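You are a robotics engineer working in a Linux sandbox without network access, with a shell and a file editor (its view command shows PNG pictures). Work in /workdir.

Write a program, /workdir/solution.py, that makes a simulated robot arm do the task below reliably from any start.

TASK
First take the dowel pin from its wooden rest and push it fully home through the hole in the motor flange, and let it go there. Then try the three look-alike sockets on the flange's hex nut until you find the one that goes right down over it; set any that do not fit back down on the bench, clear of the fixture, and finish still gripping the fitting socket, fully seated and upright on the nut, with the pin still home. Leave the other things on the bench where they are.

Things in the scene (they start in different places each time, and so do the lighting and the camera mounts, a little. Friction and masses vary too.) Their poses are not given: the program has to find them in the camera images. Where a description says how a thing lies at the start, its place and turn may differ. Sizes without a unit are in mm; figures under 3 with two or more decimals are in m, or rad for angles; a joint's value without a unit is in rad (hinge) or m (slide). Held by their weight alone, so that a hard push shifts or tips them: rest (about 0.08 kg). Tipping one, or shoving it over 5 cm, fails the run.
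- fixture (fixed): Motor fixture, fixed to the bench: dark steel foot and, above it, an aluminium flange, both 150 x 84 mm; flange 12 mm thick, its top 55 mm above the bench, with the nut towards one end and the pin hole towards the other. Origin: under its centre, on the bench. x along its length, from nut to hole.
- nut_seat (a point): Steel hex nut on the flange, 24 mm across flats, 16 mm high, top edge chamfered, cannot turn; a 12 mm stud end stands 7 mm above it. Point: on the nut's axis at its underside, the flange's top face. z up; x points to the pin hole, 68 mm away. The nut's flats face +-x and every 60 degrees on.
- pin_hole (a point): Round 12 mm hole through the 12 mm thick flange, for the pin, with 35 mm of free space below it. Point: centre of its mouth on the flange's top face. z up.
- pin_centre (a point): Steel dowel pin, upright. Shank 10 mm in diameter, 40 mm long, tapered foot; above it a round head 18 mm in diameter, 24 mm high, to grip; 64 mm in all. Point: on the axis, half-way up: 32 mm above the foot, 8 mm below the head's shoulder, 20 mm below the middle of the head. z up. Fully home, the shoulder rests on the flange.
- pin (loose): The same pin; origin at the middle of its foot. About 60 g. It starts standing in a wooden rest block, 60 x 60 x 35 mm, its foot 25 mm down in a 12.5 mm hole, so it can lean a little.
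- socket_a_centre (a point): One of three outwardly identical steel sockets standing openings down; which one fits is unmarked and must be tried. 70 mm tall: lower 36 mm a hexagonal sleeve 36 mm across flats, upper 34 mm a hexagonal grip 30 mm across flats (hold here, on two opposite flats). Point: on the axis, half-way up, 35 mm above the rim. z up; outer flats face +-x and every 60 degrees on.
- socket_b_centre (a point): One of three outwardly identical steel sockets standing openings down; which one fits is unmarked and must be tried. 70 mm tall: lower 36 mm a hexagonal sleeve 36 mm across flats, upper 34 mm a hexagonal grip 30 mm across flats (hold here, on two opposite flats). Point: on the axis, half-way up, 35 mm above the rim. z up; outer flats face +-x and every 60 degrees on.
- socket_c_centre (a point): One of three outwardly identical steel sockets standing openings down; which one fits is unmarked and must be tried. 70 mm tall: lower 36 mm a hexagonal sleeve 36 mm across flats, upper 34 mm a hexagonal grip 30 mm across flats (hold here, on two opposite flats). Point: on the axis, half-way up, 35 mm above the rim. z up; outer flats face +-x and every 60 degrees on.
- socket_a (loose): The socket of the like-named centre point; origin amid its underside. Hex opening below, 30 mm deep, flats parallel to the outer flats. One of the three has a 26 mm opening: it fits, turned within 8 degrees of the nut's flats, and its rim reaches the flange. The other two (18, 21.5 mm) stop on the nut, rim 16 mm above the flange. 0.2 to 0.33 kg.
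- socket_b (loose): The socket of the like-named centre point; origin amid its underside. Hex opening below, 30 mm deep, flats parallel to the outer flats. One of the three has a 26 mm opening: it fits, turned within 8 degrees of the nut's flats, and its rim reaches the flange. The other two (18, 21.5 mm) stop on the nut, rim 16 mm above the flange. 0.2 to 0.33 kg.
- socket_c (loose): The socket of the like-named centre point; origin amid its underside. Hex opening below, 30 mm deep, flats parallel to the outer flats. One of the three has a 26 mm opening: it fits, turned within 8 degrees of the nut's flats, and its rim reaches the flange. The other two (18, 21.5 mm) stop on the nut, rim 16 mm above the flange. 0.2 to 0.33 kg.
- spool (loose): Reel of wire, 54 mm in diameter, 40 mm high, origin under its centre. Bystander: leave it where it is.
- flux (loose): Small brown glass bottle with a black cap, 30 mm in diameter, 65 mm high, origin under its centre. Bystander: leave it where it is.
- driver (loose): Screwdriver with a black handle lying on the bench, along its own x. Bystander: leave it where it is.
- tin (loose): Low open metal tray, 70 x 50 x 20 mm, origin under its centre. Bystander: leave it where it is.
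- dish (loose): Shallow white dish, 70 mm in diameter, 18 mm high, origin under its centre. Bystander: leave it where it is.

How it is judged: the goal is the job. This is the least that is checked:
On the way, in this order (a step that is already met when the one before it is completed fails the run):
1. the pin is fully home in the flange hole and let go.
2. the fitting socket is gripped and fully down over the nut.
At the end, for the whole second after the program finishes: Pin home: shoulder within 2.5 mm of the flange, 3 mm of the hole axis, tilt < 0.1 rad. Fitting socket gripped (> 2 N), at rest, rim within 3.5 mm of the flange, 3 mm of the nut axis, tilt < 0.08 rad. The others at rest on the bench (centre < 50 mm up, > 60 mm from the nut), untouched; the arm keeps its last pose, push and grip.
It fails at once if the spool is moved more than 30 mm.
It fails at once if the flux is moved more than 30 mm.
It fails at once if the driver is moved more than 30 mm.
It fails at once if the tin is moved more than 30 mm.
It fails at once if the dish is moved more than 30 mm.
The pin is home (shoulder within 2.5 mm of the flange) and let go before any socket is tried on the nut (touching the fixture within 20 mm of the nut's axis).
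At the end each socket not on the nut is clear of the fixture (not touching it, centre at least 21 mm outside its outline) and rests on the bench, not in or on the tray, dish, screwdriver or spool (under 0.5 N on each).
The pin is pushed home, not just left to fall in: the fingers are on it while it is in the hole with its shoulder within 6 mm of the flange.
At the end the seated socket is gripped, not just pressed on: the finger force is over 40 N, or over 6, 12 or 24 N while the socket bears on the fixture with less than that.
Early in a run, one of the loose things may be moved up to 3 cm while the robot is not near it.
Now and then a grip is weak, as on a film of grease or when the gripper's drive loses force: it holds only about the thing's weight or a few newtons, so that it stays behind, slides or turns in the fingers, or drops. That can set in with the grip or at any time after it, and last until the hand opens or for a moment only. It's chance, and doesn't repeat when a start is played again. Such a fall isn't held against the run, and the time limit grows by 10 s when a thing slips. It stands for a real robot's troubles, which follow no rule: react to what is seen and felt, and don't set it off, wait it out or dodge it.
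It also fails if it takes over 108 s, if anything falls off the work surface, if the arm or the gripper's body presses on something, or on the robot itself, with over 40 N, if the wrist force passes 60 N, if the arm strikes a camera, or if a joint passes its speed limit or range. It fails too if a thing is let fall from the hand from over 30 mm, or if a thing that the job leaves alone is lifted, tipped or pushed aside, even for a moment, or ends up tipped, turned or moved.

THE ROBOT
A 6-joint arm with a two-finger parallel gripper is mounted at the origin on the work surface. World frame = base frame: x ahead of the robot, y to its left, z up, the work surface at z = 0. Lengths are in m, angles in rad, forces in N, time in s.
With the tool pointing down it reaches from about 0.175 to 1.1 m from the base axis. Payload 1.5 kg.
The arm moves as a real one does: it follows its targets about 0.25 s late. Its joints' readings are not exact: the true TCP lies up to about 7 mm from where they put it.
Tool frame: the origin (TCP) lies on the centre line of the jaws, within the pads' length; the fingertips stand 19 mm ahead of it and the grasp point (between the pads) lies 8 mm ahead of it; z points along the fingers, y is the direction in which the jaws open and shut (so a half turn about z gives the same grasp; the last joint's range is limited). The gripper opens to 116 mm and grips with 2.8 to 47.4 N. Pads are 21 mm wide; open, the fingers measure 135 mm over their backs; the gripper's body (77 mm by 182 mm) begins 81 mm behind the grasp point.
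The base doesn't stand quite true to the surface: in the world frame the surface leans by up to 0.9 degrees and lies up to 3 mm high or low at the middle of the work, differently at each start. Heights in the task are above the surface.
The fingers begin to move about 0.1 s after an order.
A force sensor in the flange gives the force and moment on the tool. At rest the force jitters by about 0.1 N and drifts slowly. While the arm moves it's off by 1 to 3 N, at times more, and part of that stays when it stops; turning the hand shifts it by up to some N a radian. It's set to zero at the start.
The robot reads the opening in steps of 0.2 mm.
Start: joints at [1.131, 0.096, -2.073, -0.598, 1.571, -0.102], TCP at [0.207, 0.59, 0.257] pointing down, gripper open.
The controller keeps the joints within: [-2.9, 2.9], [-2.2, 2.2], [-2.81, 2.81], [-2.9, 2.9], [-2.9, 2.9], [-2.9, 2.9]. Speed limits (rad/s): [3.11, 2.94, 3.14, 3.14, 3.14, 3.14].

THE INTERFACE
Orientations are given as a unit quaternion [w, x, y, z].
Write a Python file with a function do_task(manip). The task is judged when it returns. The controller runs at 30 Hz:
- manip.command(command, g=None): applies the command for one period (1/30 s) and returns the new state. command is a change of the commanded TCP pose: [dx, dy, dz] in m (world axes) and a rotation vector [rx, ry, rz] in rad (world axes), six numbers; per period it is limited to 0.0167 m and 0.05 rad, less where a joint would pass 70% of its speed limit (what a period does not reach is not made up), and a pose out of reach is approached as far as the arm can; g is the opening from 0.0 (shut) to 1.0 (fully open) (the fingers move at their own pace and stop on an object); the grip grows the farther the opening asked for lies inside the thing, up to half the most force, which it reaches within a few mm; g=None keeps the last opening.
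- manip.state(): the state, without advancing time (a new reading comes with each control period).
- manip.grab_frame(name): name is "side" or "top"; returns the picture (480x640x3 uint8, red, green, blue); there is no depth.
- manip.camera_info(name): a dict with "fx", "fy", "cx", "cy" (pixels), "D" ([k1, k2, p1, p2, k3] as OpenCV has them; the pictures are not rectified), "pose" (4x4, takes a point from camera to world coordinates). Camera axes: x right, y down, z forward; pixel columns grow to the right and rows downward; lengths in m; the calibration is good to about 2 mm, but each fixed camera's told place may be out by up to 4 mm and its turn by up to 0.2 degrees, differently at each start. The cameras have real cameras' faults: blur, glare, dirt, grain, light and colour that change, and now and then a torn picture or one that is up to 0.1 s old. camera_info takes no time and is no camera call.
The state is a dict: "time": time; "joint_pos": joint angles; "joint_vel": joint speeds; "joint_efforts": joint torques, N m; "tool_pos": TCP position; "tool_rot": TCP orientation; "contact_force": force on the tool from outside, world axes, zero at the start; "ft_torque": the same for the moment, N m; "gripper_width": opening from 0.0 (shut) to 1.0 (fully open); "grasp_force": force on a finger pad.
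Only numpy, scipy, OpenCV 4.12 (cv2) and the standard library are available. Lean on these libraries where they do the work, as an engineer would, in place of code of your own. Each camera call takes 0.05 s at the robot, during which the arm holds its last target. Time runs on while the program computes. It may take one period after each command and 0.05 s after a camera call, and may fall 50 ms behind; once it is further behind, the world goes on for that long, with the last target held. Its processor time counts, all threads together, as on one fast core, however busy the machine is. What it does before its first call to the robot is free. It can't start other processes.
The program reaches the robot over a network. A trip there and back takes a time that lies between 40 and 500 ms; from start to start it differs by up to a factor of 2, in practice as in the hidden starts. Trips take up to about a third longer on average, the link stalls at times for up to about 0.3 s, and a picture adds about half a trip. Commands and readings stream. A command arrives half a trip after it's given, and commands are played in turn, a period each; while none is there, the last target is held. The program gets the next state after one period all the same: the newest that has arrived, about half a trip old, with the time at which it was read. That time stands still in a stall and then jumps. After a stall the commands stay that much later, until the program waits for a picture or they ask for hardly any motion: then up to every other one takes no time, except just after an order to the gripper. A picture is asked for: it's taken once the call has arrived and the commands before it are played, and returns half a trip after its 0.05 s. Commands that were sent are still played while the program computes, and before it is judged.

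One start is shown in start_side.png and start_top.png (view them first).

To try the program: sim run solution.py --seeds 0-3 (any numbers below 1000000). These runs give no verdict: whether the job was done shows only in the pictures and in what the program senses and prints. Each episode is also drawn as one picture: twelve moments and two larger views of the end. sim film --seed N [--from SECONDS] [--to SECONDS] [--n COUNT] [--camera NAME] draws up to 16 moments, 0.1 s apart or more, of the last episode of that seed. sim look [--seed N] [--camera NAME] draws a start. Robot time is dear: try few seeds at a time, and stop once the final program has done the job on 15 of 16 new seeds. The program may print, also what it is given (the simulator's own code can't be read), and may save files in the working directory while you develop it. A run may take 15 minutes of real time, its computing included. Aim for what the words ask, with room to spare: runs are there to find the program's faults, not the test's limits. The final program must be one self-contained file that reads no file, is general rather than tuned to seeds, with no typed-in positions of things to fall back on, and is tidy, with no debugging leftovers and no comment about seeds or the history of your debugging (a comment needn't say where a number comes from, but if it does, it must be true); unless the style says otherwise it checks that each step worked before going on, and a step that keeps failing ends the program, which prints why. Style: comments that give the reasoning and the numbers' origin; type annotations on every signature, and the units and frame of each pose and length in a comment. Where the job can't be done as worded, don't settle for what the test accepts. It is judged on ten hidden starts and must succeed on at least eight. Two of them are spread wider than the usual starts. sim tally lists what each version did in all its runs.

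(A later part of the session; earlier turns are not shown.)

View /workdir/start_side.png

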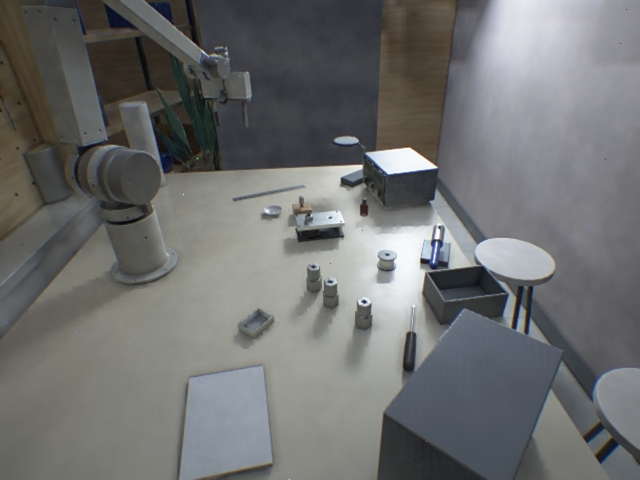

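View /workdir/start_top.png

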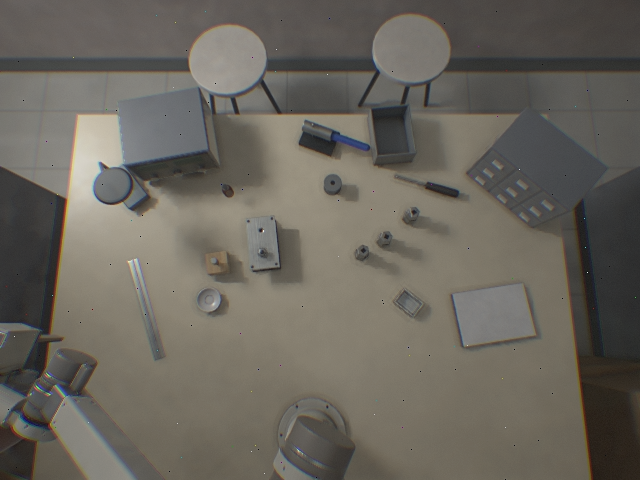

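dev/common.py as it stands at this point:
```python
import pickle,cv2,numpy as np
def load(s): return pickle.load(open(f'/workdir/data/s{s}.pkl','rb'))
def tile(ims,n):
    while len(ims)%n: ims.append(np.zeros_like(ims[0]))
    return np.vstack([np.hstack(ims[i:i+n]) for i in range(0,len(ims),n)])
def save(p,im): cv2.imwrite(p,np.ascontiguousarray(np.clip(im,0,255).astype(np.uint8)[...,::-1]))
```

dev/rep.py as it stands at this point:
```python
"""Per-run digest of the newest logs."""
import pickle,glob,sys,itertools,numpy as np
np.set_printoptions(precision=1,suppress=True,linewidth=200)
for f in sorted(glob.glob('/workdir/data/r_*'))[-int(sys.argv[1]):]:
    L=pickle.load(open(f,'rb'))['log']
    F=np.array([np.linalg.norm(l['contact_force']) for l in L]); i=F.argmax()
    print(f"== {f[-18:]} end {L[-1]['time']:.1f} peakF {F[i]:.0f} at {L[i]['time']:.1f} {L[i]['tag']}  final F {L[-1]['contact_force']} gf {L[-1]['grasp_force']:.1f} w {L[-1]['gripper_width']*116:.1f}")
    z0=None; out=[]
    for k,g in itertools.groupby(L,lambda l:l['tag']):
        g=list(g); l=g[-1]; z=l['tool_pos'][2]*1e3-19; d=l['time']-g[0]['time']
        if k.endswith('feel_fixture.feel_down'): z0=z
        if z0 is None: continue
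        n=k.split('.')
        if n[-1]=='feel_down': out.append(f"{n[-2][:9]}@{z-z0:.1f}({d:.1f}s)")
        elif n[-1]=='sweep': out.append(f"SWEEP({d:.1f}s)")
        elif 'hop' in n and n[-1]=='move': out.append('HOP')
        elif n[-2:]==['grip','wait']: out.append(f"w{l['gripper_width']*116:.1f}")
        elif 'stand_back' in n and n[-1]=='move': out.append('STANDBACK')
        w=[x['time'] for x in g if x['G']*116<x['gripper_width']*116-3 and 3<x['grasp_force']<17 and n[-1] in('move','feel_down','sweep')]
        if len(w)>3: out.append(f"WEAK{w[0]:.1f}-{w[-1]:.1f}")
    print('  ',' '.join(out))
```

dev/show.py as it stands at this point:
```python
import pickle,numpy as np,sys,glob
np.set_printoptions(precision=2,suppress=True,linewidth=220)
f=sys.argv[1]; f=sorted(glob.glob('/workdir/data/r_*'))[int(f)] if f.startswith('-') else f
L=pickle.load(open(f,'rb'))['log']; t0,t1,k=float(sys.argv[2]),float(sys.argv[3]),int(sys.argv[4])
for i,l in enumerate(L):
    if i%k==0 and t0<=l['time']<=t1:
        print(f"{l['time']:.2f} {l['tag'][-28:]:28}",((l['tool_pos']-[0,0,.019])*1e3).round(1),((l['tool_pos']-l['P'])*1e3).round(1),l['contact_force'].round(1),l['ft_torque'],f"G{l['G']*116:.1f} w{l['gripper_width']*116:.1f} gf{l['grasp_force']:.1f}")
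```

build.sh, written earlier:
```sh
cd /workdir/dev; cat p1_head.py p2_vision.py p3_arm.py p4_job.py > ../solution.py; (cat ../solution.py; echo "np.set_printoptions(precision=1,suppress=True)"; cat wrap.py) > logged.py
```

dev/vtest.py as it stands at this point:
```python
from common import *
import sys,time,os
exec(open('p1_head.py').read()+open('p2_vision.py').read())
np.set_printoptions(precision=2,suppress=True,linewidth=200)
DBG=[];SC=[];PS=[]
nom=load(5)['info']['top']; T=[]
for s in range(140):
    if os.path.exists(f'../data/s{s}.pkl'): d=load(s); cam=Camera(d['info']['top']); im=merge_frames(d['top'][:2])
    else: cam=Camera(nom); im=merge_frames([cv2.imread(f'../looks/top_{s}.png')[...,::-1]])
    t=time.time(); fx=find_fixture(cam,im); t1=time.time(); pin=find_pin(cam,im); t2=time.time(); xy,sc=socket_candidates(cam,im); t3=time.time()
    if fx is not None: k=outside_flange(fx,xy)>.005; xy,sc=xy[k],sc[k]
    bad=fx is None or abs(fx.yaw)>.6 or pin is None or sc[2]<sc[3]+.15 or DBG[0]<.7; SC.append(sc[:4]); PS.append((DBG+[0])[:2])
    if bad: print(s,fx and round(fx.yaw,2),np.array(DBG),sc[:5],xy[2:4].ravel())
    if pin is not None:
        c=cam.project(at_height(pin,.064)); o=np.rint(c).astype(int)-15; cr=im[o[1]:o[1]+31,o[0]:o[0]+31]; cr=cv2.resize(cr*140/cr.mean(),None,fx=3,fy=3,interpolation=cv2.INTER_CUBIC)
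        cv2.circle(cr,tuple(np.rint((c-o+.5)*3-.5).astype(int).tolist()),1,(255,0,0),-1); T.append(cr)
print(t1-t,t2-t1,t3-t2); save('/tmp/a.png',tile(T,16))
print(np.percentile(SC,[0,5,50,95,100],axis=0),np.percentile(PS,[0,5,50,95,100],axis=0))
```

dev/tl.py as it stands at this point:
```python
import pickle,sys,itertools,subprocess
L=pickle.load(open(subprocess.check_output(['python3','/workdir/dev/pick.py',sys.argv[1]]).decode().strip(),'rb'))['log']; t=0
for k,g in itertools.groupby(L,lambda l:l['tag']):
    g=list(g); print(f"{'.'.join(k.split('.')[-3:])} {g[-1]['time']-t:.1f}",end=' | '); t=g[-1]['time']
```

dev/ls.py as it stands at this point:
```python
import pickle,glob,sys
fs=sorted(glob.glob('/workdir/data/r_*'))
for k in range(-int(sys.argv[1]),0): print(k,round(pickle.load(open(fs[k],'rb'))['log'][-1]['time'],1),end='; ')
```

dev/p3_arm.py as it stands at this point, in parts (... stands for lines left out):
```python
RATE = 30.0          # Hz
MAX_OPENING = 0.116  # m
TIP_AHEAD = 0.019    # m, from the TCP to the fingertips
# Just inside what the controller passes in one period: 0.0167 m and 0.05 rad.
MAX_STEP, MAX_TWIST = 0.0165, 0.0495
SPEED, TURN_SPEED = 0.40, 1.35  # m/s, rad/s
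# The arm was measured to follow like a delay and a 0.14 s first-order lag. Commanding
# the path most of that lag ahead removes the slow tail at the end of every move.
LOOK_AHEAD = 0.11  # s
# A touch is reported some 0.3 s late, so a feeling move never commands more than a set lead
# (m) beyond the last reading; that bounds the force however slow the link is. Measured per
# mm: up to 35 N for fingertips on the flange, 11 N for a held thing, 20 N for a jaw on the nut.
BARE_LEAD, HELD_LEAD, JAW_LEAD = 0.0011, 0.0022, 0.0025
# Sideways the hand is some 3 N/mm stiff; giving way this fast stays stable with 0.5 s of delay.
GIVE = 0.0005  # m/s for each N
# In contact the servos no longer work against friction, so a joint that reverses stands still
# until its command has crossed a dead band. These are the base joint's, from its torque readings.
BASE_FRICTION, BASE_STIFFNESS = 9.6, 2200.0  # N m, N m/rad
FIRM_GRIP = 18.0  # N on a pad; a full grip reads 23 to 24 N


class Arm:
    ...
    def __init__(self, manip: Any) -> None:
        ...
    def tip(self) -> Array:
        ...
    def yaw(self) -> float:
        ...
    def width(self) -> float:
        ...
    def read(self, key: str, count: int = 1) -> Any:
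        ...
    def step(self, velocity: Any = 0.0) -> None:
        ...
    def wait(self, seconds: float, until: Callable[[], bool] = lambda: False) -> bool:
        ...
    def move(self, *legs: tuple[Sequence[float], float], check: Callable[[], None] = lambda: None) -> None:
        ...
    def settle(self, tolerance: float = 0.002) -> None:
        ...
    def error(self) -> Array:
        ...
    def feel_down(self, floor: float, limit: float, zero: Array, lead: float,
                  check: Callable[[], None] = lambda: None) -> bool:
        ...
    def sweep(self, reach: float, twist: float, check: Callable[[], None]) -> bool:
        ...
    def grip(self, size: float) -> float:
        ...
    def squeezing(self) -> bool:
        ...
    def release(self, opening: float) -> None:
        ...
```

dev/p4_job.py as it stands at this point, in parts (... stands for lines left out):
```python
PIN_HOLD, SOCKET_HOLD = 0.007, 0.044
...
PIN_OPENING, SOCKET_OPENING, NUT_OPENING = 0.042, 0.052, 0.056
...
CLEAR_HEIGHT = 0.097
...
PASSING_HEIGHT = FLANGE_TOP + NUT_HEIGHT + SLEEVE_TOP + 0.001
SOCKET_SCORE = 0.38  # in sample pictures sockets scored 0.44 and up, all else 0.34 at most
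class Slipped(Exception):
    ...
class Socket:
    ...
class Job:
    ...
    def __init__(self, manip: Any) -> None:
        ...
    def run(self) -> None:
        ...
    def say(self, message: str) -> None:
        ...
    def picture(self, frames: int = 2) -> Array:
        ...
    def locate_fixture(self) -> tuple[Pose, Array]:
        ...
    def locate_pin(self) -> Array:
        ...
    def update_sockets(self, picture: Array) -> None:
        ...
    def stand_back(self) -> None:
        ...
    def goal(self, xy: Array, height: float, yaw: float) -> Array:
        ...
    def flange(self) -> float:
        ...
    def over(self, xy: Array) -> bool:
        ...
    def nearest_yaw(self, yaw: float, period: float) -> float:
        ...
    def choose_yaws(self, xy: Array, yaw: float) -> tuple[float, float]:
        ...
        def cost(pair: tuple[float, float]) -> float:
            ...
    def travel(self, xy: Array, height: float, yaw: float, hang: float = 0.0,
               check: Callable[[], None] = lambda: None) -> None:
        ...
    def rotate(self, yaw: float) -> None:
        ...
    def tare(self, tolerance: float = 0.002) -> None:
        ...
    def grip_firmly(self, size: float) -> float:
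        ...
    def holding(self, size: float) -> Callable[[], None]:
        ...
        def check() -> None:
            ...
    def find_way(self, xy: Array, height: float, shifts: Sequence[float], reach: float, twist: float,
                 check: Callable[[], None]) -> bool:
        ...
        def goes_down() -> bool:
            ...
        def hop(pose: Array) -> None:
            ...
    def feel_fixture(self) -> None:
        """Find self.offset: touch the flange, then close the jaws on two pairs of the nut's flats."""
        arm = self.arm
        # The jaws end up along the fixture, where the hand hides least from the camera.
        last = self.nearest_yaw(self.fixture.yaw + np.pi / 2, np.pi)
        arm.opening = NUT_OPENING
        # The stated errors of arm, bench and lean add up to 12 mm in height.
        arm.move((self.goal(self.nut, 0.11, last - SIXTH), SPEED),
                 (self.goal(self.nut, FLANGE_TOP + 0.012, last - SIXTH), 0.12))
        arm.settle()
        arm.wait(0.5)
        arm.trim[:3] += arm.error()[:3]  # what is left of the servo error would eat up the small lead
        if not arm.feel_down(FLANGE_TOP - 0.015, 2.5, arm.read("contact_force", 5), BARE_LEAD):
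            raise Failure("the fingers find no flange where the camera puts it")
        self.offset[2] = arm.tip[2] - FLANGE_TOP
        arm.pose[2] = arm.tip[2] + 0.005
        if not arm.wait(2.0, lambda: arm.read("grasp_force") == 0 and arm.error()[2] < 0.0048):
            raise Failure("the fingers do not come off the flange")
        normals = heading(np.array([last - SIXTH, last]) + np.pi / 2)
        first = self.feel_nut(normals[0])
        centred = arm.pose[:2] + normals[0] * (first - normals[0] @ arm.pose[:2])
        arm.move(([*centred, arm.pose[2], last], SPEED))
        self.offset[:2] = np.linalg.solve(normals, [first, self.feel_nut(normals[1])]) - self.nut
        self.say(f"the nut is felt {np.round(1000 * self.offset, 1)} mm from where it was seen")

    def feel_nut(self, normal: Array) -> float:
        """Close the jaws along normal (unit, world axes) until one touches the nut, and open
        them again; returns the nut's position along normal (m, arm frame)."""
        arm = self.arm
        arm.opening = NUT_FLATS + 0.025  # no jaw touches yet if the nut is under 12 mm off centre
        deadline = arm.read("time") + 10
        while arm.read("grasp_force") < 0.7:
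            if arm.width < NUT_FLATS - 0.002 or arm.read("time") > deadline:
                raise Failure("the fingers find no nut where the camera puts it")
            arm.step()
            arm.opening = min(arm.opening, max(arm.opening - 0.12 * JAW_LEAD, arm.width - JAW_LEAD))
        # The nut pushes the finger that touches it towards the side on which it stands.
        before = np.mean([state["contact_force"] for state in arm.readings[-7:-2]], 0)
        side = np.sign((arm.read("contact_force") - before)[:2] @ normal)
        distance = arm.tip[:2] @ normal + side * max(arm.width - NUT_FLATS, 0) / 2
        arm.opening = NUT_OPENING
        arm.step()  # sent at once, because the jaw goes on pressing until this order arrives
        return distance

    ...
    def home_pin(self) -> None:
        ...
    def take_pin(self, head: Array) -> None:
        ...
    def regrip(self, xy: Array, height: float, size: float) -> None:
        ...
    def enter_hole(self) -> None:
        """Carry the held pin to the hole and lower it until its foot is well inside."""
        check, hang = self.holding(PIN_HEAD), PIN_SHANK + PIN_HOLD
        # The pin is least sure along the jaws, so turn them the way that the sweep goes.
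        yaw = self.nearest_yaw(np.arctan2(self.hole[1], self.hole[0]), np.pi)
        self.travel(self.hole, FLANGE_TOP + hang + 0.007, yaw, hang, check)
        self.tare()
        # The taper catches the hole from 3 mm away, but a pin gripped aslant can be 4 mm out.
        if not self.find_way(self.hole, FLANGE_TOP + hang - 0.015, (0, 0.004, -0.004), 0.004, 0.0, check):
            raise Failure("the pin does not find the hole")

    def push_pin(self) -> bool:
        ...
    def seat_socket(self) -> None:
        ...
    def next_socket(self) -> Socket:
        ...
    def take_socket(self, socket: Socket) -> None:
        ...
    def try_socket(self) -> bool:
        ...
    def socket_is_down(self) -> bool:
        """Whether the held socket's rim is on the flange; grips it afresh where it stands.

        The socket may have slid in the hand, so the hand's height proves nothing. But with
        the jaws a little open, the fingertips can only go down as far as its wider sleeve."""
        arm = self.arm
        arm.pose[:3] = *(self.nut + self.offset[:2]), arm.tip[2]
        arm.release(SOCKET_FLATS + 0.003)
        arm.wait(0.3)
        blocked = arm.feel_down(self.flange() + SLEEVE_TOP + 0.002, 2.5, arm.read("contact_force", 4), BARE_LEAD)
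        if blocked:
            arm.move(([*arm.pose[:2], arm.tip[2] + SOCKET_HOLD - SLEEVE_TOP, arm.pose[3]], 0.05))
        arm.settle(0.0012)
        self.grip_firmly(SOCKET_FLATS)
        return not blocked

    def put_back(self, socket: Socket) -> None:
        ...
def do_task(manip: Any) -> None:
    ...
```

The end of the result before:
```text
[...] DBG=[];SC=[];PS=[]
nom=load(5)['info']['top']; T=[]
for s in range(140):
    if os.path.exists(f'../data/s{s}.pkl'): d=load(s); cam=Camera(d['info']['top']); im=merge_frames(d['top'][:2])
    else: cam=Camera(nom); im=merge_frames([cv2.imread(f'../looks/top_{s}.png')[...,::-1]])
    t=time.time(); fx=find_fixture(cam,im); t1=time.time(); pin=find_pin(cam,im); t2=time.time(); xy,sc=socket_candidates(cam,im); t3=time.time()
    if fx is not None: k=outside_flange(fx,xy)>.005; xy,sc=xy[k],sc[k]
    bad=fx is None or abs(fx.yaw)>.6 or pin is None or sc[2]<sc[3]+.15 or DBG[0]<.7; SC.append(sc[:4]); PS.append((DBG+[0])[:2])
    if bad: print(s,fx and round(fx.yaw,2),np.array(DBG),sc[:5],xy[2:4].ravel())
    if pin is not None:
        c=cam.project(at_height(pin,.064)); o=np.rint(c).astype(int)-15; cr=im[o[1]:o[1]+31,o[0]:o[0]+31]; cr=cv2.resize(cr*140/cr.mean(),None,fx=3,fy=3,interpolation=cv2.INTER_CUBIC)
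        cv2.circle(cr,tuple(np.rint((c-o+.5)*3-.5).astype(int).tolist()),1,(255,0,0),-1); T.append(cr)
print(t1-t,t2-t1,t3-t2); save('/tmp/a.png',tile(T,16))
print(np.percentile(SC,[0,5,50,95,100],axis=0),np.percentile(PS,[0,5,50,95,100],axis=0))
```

```bash
cd /workdir/dev; cat > vstat.py <<'E'
from common import *
import os
exec(open('p1_head.py').read()+open('p2_vision.py').read())
np.set_printoptions(precision=3,suppress=True,linewidth=200)
nom=load(5)['info']['top']; cam=Camera(nom); print(cam.eye); out=[]
for s in range(140):
    im=merge_frames([cv2.imread(f'../looks/top_{s}.png')[...,::-1]])
    fx=find_fixture(cam,im); pin=find_pin(cam,im)
    if fx is None or pin is None: print('miss',s); continue
    nut=fx.xy+NUT_X*heading(fx.yaw); b=np.arctan2(nut[1],nut[0]); d=(pin-nut)@turn(b)
    out.append([*nut,np.degrees(wrap(fx.yaw-b,2*np.pi)),*d,np.hypot(*d),np.degrees(np.arctan2(d[1],d[0]))])
print('nutx nuty yaw-bearing  pin radial, tangential, dist, dir'); print(np.percentile(out,[0,2,10,25,50,75,90,100],axis=0))
np.save('/tmp/pn.npy',out)
E
python3 vstat.py; python3 - <<'E'
import pickle,glob,numpy as np,cv2,sys
sys.path.insert(0,'/workdir/dev')
from common import *
T=[]
for f in sorted(glob.glob('/workdir/data/r_*'))[-4:]:
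    P=pickle.load(open(f,'rb'))['pics']; T.append(P[2][2][100:420,120:520])
save('/tmp/a.png',tile(T,2))
E
```

View /tmp/a.png

```text
[ 0.303 -0.007  1.198]
nutx nuty yaw-bearing  pin radial, tangential, dist, dir
[[  0.391  -0.097 -52.401  -0.202  -0.139   0.115 -41.243]
 [  0.413  -0.07  -42.796  -0.148  -0.005   0.124  -1.362]
 [  0.43   -0.029 -33.161  -0.097   0.106   0.153  37.748]
 [  0.457   0.016 -23.376  -0.041   0.151   0.184  62.852]
 [  0.514   0.066  -7.422   0.025   0.207   0.231  81.962]
 [  0.571   0.117   5.068   0.102   0.29    0.306  99.389]
 [  0.601   0.155  16.514   0.164   0.337   0.354 111.177]
 [  0.663   0.227  33.412   0.255   0.423   0.447 155.612]]
```

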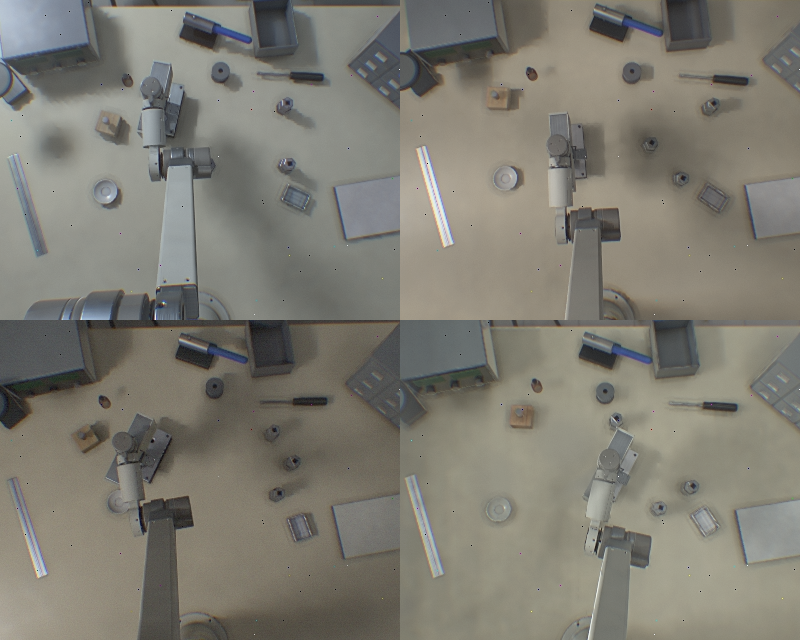

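```bash
cd /workdir; python3 - <<'E'
def edit(p,pairs):
    s=open(p).read()
    for a,b in pairs:
        assert s.count(a)==1,a
        s=s.replace(a,b)
    open(p,'w').write(s)
edit('dev/p3_arm.py',[('''# (m) beyond the last reading; that bounds the force however slow the link is. Measured per
# mm: up to 35 N for fingertips on the flange, 11 N for a held thing, 20 N for a jaw on the nut.
BARE_LEAD, HELD_LEAD, JAW_LEAD = 0.0011, 0.0022, 0.0025
''','''# (m) beyond the last reading; that bounds the force however slow the link is. Measured per
# mm of lead: about 28 N for fingertips on the flange, and up to 11 N for a held thing.
BARE_LEAD, HELD_LEAD = 0.0013, 0.0022
# For a jaw on the nut it is up to 10 N across the arm's reach, but 20 N along it.
JAW_LEADS = (0.0035, 0.0017)
''')])
edit('dev/p4_job.py',[('''        arm.opening = NUT_OPENING
        # The stated errors of arm, bench and lean add up to 12 mm in height.
        arm.move((self.goal(self.nut, 0.11, last - SIXTH), SPEED),
                 (self.goal(self.nut, FLANGE_TOP + 0.012, last - SIXTH), 0.12))
''','''        # Before that they close as nearly across the arm's reach as they can, which is quicker.
        first = last + np.copysign(SIXTH, wrap(np.arctan2(self.nut[1], self.nut[0]) - last, np.pi))
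        arm.opening = NUT_OPENING
        # In trials the flange was felt 0 to 7 mm below its stated height; start well above that.
        arm.move((self.goal(self.nut, 0.11, first), SPEED), (self.goal(self.nut, FLANGE_TOP + 0.008, first), 0.12))
'''),
('''        normals = heading(np.array([last - SIXTH, last]) + np.pi / 2)
        first = self.feel_nut(normals[0])
        centred = arm.pose[:2] + normals[0] * (first - normals[0] @ arm.pose[:2])
        arm.move(([*centred, arm.pose[2], last], SPEED))
        self.offset[:2] = np.linalg.solve(normals, [first, self.feel_nut(normals[1])]) - self.nut
''','''        normals = heading(np.array([first, last]) + np.pi / 2)
        doubt = 0.0125  # m; camera and arm were found to disagree by up to 10 mm
        distances = [self.feel_nut(normals[0], doubt)]
        centred = arm.pose[:2] + normals[0] * (distances[0] - normals[0] @ arm.pose[:2])
        arm.move(([*centred, arm.pose[2], last], SPEED))
        distances.append(self.feel_nut(normals[1], doubt * np.sin(SIXTH)))
        self.offset[:2] = np.linalg.solve(normals, distances) - self.nut
'''),
('''    def feel_nut(self, normal: Array) -> float:
        """Close the jaws along normal (unit, world axes) until one touches the nut, and open
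        them again; returns the nut's position along normal (m, arm frame)."""
        arm = self.arm
        arm.opening = NUT_FLATS + 0.025  # no jaw touches yet if the nut is under 12 mm off centre
''','''    def feel_nut(self, normal: Array, doubt: float) -> float:
        """Close the jaws along normal (unit, world axes) until one touches the nut, which is up to
        doubt (m) off centre, and open them again; returns its position along normal (m, arm frame)."""
        arm = self.arm
        lead = np.interp(abs(normal @ self.nut) / np.linalg.norm(self.nut), (0.4, 0.7), JAW_LEADS)
        arm.opening = NUT_FLATS + 2 * doubt
'''),
('arm.opening - 0.12 * JAW_LEAD, arm.width - JAW_LEAD','arm.opening - 0.12 * lead, arm.width - lead'),
('hang - 0.015, (0,','hang - 0.012, (0,'),
('''        arm = self.arm
        # The fingers end above the flange, so a pin that slides in them gives no firm stop.
        firm = arm.feel_down(self.flange() + 0.001, 10.0, self.zero, HELD_LEAD, self.holding(PIN_HEAD))
        arm.pose[2] = arm.tip[2]
        arm.release(PIN_OPENING)
        return firm and arm.pose[2] < self.flange() + PIN_HOLD + 0.007
''','''        arm, check = self.arm, self.holding(PIN_HEAD)
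        # Nothing can stop the pin above this height (m, arm frame), so that stretch may go faster.
        free = self.flange() + PIN_HOLD + 0.008
        arm.feel_down(free, 10.0, self.zero, 1.8 * HELD_LEAD, check)
        # The fingers end above the flange, so a pin that slides in them gives no firm stop.
        firm = arm.feel_down(self.flange() + 0.001, 10.0, self.zero, HELD_LEAD, check)
        arm.pose[2] = arm.tip[2]
        arm.release(PIN_OPENING)
        return firm and arm.pose[2] < free - 0.001
'''),
('''        """Whether the held socket's rim is on the flange; grips it afresh where it stands.

        The socket may have slid in the hand, so the hand's height proves nothing. But with
        the jaws a little open, the fingertips can only go down as far as its wider sleeve."""
''','''        """Whether the held socket is down over the nut; grips it afresh where it stands.

        The socket may have slid in the hand. But with the jaws a little open it sinks as far
        as it can, and the fingertips can only go down to its wider sleeve: if they get 7 mm
        below PASSING_HEIGHT, the nut is inside it and nothing but the flange holds it up."""
'''),
('blocked = arm.feel_down(self.flange() + SLEEVE_TOP + 0.002, 2.5, arm.read("contact_force", 4), BARE_LEAD)',
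 'floor = PASSING_HEIGHT - 0.007 + self.offset[2]\n        blocked = arm.feel_down(floor, 2.5, arm.read("contact_force", 4), BARE_LEAD)'),
])
E
sh dev/build.sh; sim run dev/logged.py --seeds 100,102,103,104; python3 dev/rep.py 4
```

```text
seed 100: ran (57.69 s, 0.45 s of it while the program computed)
  peaks (forces smoothed over 0.04 s; joint_speed as a share of its limit): {'wrist_N': 36.79, 'joint_speed': 0.54}
  printed:
     19.8 s  the nut is felt [-0.9  1.9 -4.3] mm from where it was seen
     38.8 s  the pin is home
     56.2 s  the fitting socket is seated
seed 102: ran (76.29 s, 0.36 s of it while the program computed)
  peaks (forces smoothed over 0.04 s; joint_speed as a share of its limit): {'wrist_N': 30.84, 'joint_speed': 0.43}
  printed:
     13.9 s  the nut is felt [-6.6 -6.  -4.5] mm from where it was seen
     30.3 s  the pin is home
     40.6 s  this socket does not fit
     55.9 s  this socket does not fit
     74.9 s  the fitting socket is seated
seed 103: ran (83.75 s, 0.4 s of it while the program computed)
  peaks (forces smoothed over 0.04 s; joint_speed as a share of its limit): {'wrist_N': 31.59, 'joint_speed': 0.46}
  printed:
     13.9 s  the nut is felt [-2.3 -9.8 -5.9] mm from where it was seen
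     30.9 s  the pin is home
     43.1 s  this socket does not fit
     61.9 s  this socket does not fit
     82.3 s  the fitting socket is seated
seed 104: stopped at 21.62 s: the arm or the gripper's body pressed on something with over 40 N (gripper body/arm wrist3 on magnifier_c3) (21.62 s, 0.38 s of it while the program computed)
  peaks (forces smoothed over 0.04 s; joint_speed as a share of its limit): {'wrist_N': 42.73, 'joint_speed': 0.43}
  printed:
     16.3 s  the nut is felt [ 1.6 -5.1 -4.8] mm from where it was seen
seed 100 drawn, picture: /workdir/pics/film_51_100.png
seed 102 drawn, picture: /workdir/pics/film_51_102.png
seed 103 drawn, picture: /workdir/pics/film_51_103.png
seed 104 drawn, picture: /workdir/pics/film_51_104.png
4 run
== 1799224357.452.pkl end 21.5 peakF 22 at 8.5 run.feel_fixture.wait  final F [-1.8 -1.4  0.2] gf 0.0 w 42.0
   feel_fixt@0.0(4.3s) w17.5
== 1799224387.225.pkl end 56.2 peakF 40 at 10.0 run.feel_fixture.wait  final F [-4.5  5.   0.3] gf 23.6 w 29.8
   feel_fixt@0.0(5.8s) w17.3 w17.3 goes_down@35.5(4.8s) push_pin@7.9(4.9s) w29.8 goes_down@53.4(4.1s) try_socke@44.9(2.4s) w29.8 w29.8
== 1799224411.716.pkl end 74.9 peakF 31 at 8.5 run.feel_fixture.wait  final F [0.8 1.2 2. ] gf 23.7 w 29.8
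   feel_fixt@0.0(4.6s) w17.5 w17.3 goes_down@35.4(3.5s) push_pin@4.8(4.3s) w30.0 goes_down@61.0(2.0s) SWEEP(1.7s) put_back@-10.9(1.1s) w29.8 goes_down@60.2(2.1s) SWEEP(2.4s) put_back@-10.8(1.1s) w30.8 w29.8 goes_down@53.4(3.0s) try_socke@48.2(1.1s) socket_is@46.4(1.0s) w29.8 w29.8
== 1799224414.020.pkl end 82.3 peakF 35 at 41.7 try_socket.find_way.sweep  final F [-1.  -1.2  1.6] gf 23.7 w 29.8
   feel_fixt@0.0(4.6s) w17.3 w17.3 goes_down@35.3(3.8s) push_pin@6.5(4.2s) w29.8 goes_down@57.6(2.6s) SWEEP(2.0s) put_back@-10.8(1.1s) w29.8 goes_down@59.8(2.2s) SWEEP(0.2s) goes_down@58.0(0.4s) HOP goes_down@58.0(2.1s) put_back@-12.8(1.5s) w29.8 goes_down@53.5(3.4s) try_socke@50.3(0.8s) socket_is@46.5(2.0s) w29.8 w29.8
```

View /workdir/pics/film_51_104.png

```bash
cd /workdir; python3 dev/show.py data/r_1799224357.452.pkl 18.5 22 5; python3 - <<'E'
import pickle,numpy as np
from scipy.spatial.transform import Rotation as R
L=pickle.load(open('data/r_1799224357.452.pkl','rb'))['log']
for l in L[-60::10]+[L[-1]]:
    x=R.from_quat(np.roll(l['tool_rot'],-1)).apply([1,0,0]); print(l['time'],np.degrees(np.arctan2(x[1],x[0])).round(),l['joint_pos'].round(2))
E
```

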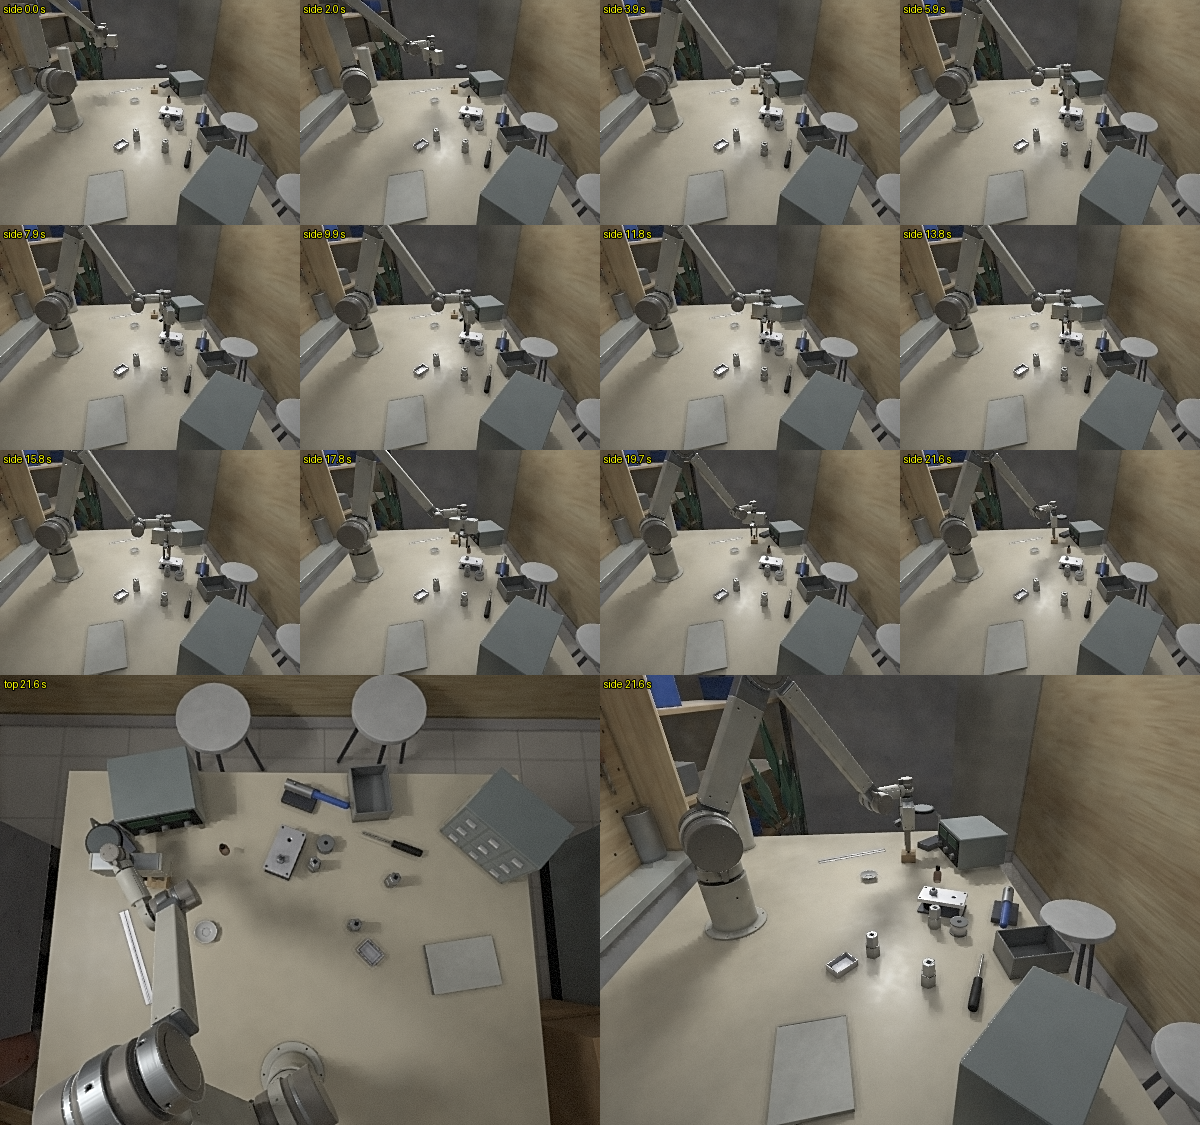

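```text
18.57 take_pin.travel.move         [582.3 403.8  88.8] [  4.3 -11.4  41.1] [ 0.5 -0.5  0.1] [ 0.09  0.04 -0.01] G42.0 w42.0 gf0.0
18.73 take_pin.travel.move         [578.8 411.1  68.1] [ 0.8 -4.1 17.1] [ 0.2 -0.3 -0.2] [ 0.02  0.   -0.  ] G42.0 w42.0 gf0.0
19.48 take_pin.grip.wait           [578.3 415.7  52.1] [0.2 0.5 0.9] [-0.1 -0.  -0.2] [ 0.  0. -0.] G13.0 w42.0 gf0.0
19.65 take_pin.grip.wait           [578.3 415.7  52. ] [0.2 0.5 0.9] [-0.1 -0.1 -0.4] [ 0.01 -0.   -0.  ] G13.0 w39.9 gf0.0
19.82 take_pin.grip.wait           [578.3 415.7  52. ] [0.2 0.5 0.9] [-0.5 -0.   0. ] [ 0.04  0.03 -0.  ] G13.0 w20.3 gf0.0
19.98 take_pin.release.wait        [578.3 415.7  52. ] [0.2 0.5 0.9] [-0.1 -0.3 -0.2] [0.   0.03 0.  ] G42.0 w17.5 gf23.7
20.14 take_pin.release.wait        [578.3 415.7  52. ] [0.2 0.5 0.9] [-0.3 -0.4  0. ] [ 0.    0.05 -0.01] G42.0 w17.5 gf23.7
20.31 take_pin.rotate.move         [578.3 415.6  52. ] [0.3 0.5 0.9] [ 0.  -0.4  0. ] [-0.01  0.01 -0.  ] G42.0 w32.7 gf0.0
20.48 take_pin.rotate.move         [578.3 415.6  52. ] [0.3 0.5 0.9] [-0.1 -0.3  0.1] [-0.01  0.   -0.  ] G42.0 w41.8 gf0.0
20.64 take_pin.rotate.move         [578.3 415.6  52. ] [0.3 0.5 0.9] [-0.4 -0.2  0.4] [-0.01  0.    0.01] G42.0 w42.0 gf0.0
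20.82 take_pin.rotate.move         [578.3 415.6  52. ] [0.3 0.5 0.9] [-0.3  0.2 -0.6] [-0.    0.   -0.02] G42.0 w42.0 gf0.0
20.98 take_pin.rotate.move         [578.3 415.6  52. ] [0.3 0.5 0.9] [ 0.  -0.9  0.2] [-0.   -0.01 -0.  ] G42.0 w42.0 gf0.0
21.15 take_pin.rotate.move         [578.3 415.6  52. ] [0.3 0.5 0.9] [-0.6 -1.5  1. ] [-0.02  0.    0.01] G42.0 w42.0 gf0.0
21.24 take_pin.rotate.move         [578.3 415.6  52. ] [0.3 0.5 0.9] [-0.7 -1.5  0.2] [-0.01  0.    0.01] G42.0 w42.0 gf0.0
21.48 take_pin.rotate.move         [578.3 415.6  52. ] [0.3 0.5 0.9] [-2.1 -1.4 -1. ] [-0.01 -0.01 -0.01] G42.0 w42.0 gf0.0
19.5833 68.0 [ 0.53  0.55 -1.95 -0.93  1.57 -0.66]
19.9083 68.0 [ 0.53  0.55 -1.95 -0.93  1.57 -0.66]
20.25 68.0 [ 0.53  0.55 -1.95 -0.93  1.57 -0.66]
20.575 67.0 [ 0.53  0.55 -1.95 -0.93  1.57 -0.64]
20.9167 49.0 [ 0.53  0.55 -1.95 -0.93  1.57 -0.32]
21.2417 24.0 [ 0.53  0.55 -1.95 -0.93  1.57  0.12]
21.5333 3.0 [ 0.53  0.55 -1.95 -0.93  1.57  0.47]
```

```bash
cd /workdir/dev; python3 - <<'E'
from common import *
T=[]
for s in (3,5,9):
    d=load(s); t=np.mean(d['top'],0); sd=np.mean(d['side'],0)
    T.append(np.hstack([cv2.resize(t[70:250,60:260],None,fx=3,fy=3,interpolation=cv2.INTER_CUBIC)*1.3,cv2.resize(sd[80:260,280:480],None,fx=3,fy=3,interpolation=cv2.INTER_CUBIC)*1.3]))
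save('/tmp/a.png',np.vstack(T[:2]))
E
```

View /tmp/a.png

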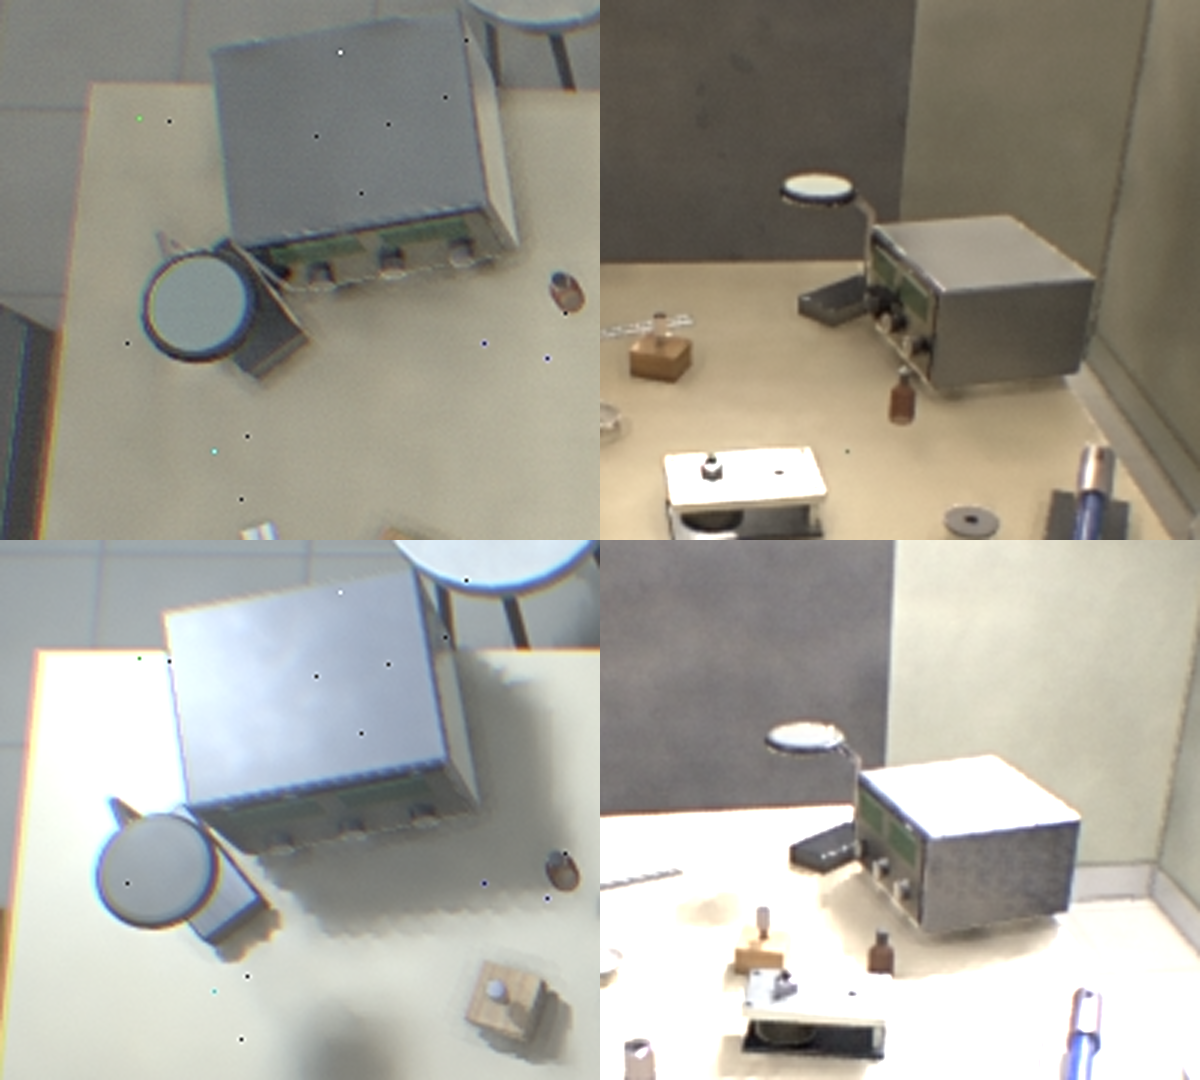

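```bash
cd /workdir/dev; cat > tri.py <<'E'
from common import *
exec(open('p1_head.py').read()+open('p2_vision.py').read())
np.set_printoptions(precision=3,suppress=True,linewidth=200)
def tri(s,t,sd):
    d=load(s); a,b=Camera(d['info']['top']),Camera(d['info']['side'])
    r=optimize.least_squares(lambda p:np.r_[a.project(p)-t,b.project(p)-sd],[.6,.4,.1]); return r.x,r.fun
T=lambda x,y:(60+(x-1)/3,70+(y%540-1)/3); S=lambda x,y:(280+(x-601)/3,80+(y%540-1)/3)
p,e=tri(3,T(198,305),S(818,188)); print('lamp',p,e,'radius',56/3/load(3)['info']['top']['fx']*np.linalg.norm(p-[.3,0,1.2])*.92)
print('lamp',*tri(5,T(156,870),S(805,738)))
print('psu front right top',*tri(3,T(487,205),S(937,292)))
print('psu front left top',*tri(3,T(233,248),S(876,227)))
nom=load(5)['info']['top']; cam=Camera(nom); P=[];Sx=[]
for s in range(140):
    im=merge_frames([cv2.imread(f'../looks/top_{s}.png')[...,::-1]])
    fx=find_fixture(cam,im); P.append(find_pin(cam,im)); xy,sc=socket_candidates(cam,im); Sx.append(xy[outside_flange(fx,xy)>.005][:3])
P=np.array(P); Sx=np.array(Sx); np.savez('/tmp/ps.npz',P=P,S=Sx)
d=np.linalg.norm(P-p[:2],axis=1); o=np.argsort(d)[:14]; print(o,d[o]); print(P[o].T)
print('pin',np.percentile(P,[0,5,50,95,100],axis=0).T); print('sock',np.percentile(Sx.reshape(-1,2),[0,5,50,95,100],axis=0).T)
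im=cv2.resize(np.mean(load(3)['top'],0),None,fx=2,fy=2)*1.2
for q,c in((P,(255,0,0)),(Sx.reshape(-1,2),(0,0,255))):
    for u in Camera(load(3)['info']['top']).project(at_height(q,0.)): cv2.circle(im,tuple(np.rint(u*2).astype(int).tolist()),2,c,-1)
cv2.circle(im,tuple(np.rint(Camera(load(3)['info']['top']).project(np.r_[p[:2],0])*2).astype(int).tolist()),30,(0,255,0),1)
save('/tmp/a.png',im[100:800])
E
python3 tri.py
```

View /tmp/a.png

```text
lamp [0.646 0.517 0.184] [-0.001  0.022  0.032 -0.008] radius 0.04962143843538735
lamp [0.646 0.51  0.197] [ 0.002 -0.172 -0.253  0.084]
psu front right top [0.762 0.284 0.137] [-0.057  0.564  0.68  -0.21 ]
psu front left top [0.722 0.518 0.131] [ 0.061 -0.793 -1.099  0.314]
[104  97  27 135  26 115  99  88 110  74  22  29 124   8] [0.106 0.114 0.15  0.151 0.152 0.153 0.162 0.168 0.172 0.175 0.18  0.18  0.182 0.186]
[[0.59  0.577 0.587 0.575 0.588 0.581 0.613 0.562 0.591 0.508 0.52  0.578 0.599 0.592]
 [0.428 0.426 0.379 0.384 0.376 0.379 0.359 0.372 0.355 0.41  0.389 0.35  0.341 0.339]]
pin [[0.377 0.416 0.519 0.65  0.704]
 [0.141 0.162 0.291 0.385 0.43 ]]
sock [[ 0.338  0.383  0.506  0.642  0.698]
 [-0.471 -0.381 -0.224 -0.074 -0.012]]
```

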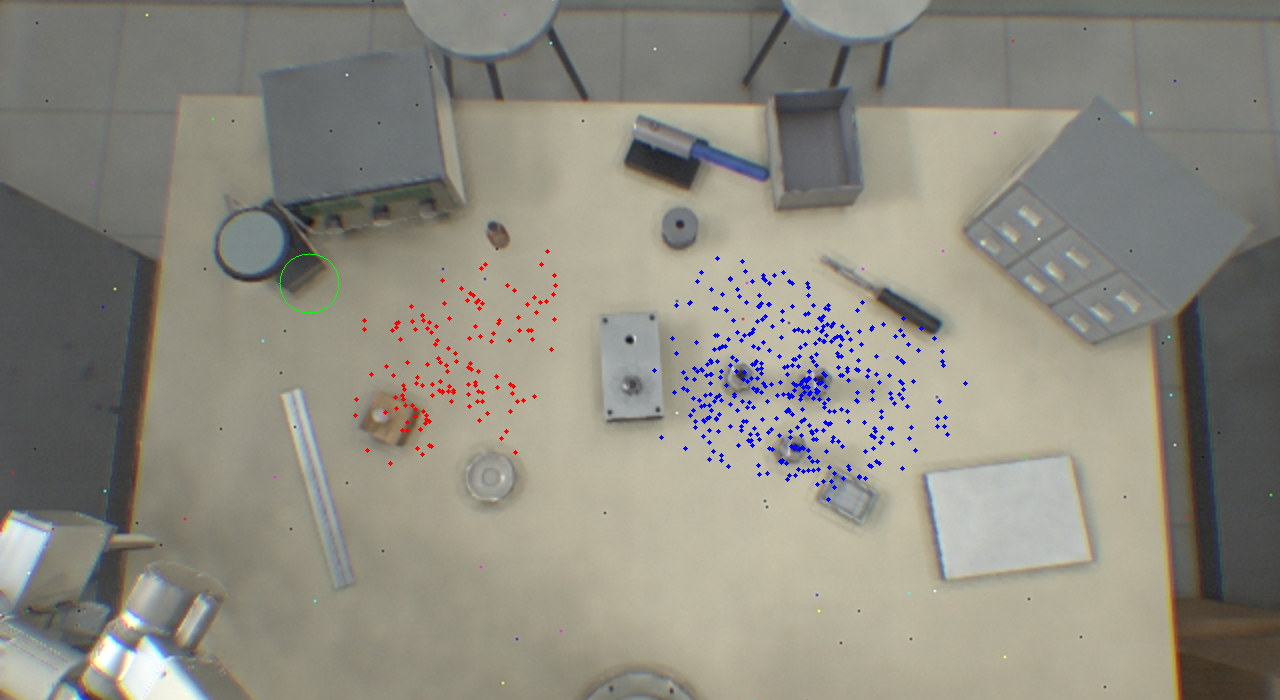

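```bash
cd /workdir/dev; cat > clut.py <<'E'
from common import *
import time
exec(open('p1_head.py').read()+open('p2_vision.py').read())
BODY_HEIGHT=0.185
def find_clutter(camera, picture, fixture):
    plan = Plan(camera, picture, BODY_HEIGHT)
    grey = (blur(plan.steel, 0.004)[::4, ::4] > TH).astype(np.uint8)
    big = cv2.morphologyEx(grey, cv2.MORPH_OPEN, cv2.getStructuringElement(cv2.MORPH_ELLIPSE, (13, 13)))
    xy = PLAN_ORIGIN + 4 * PLAN_CELL * np.argwhere(big)[:, ::-1]
    eye = camera.eye
    beneath = eye[:2] + (xy - eye[:2]) * (eye[2] - FLANGE_TOP) / (eye[2] - BODY_HEIGHT)
    return xy[outside_flange(fixture, beneath) > 0.03],plan
nom=load(5)['info']['top']; cam=Camera(nom); Z=np.load('/tmp/ps.npz')
np.set_printoptions(precision=3,suppress=True,linewidth=200)
ims=[merge_frames([cv2.imread(f'../looks/top_{s}.png')[...,::-1]]) for s in range(140)]; fxs=[find_fixture(cam,im) for im in ims]
for TH in (0.03,0.07,0.05):
  T=[];cov=[];dp=[];ds=[]
  for s,(im,fx) in enumerate(zip(ims,fxs)):
    t=time.time(); xy,plan=find_clutter(cam,im,fx); t=time.time()-t
    cov.append((np.linalg.norm(xy-[.646,.513],axis=1)<.035).sum()*.006**2/(np.pi*.035**2))
    dp.append(np.linalg.norm(xy-Z['P'][s],axis=1).min()); ds.append(min(np.linalg.norm(xy-q,axis=1).min() for q in Z['S'][s]))
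    if (dp[-1]<.1 or ds[-1]<.1 or cov[-1]<.7) and len(T)<20:
        v=cv2.remap(im,cam.plan_map(BODY_HEIGHT),None,1); v=v*130/v.mean()
        for u in np.rint((xy-PLAN_ORIGIN)/PLAN_CELL).astype(int): v[u[1]-1:u[1]+1,u[0]-1:u[0]+1]=(255,0,0)
        for q in [Z['P'][s],*Z['S'][s]]: cv2.circle(v,tuple(np.rint((q-PLAN_ORIGIN)/PLAN_CELL).astype(int).tolist()),66,(0,255,0),2)
        v=cv2.resize(v[::-1,::-1].transpose(1,0,2),None,fx=.45,fy=.45,interpolation=cv2.INTER_AREA); cv2.putText(v,str(s),(5,190),0,.6,(0,0,255),2); T.append(v)
  print(TH,t,'lamp cover',np.percentile(cov,[0,2,5,10,50]),'pin',np.sort(dp)[:14],'sock',np.sort(ds)[:14])
save('/tmp/a.png',tile(T,4))
E
python3 clut.py
```

View /tmp/a.png

```text
0.03 0.00837087631225586 lamp cover [0.    0.571 0.673 0.776 1.001] pin [0.005 0.008 0.013 0.032 0.036 0.044 0.047 0.049 0.051 0.059 0.069 0.07  0.071 0.072] sock [0.018 0.025 0.038 0.039 0.043 0.043 0.043 0.044 0.044 0.047 0.048 0.049 0.052 0.053]
0.07 0.008115291595458984 lamp cover [0.    0.    0.589 0.661 0.973] pin [0.046 0.056 0.068 0.074 0.079 0.083 0.085 0.086 0.087 0.088 0.089 0.09  0.092 0.096] sock [0.027 0.043 0.048 0.048 0.049 0.05  0.051 0.052 0.053 0.056 0.058 0.058 0.061 0.063]
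0.05 0.008312702178955078 lamp cover [0.    0.503 0.636 0.718 0.992] pin [0.035 0.037 0.051 0.059 0.061 0.072 0.072 0.074 0.077 0.079 0.079 0.08  0.084 0.084] sock [0.027 0.043 0.043 0.043 0.044 0.045 0.049 0.049 0.05  0.052 0.054 0.055 0.06  0.061]
```

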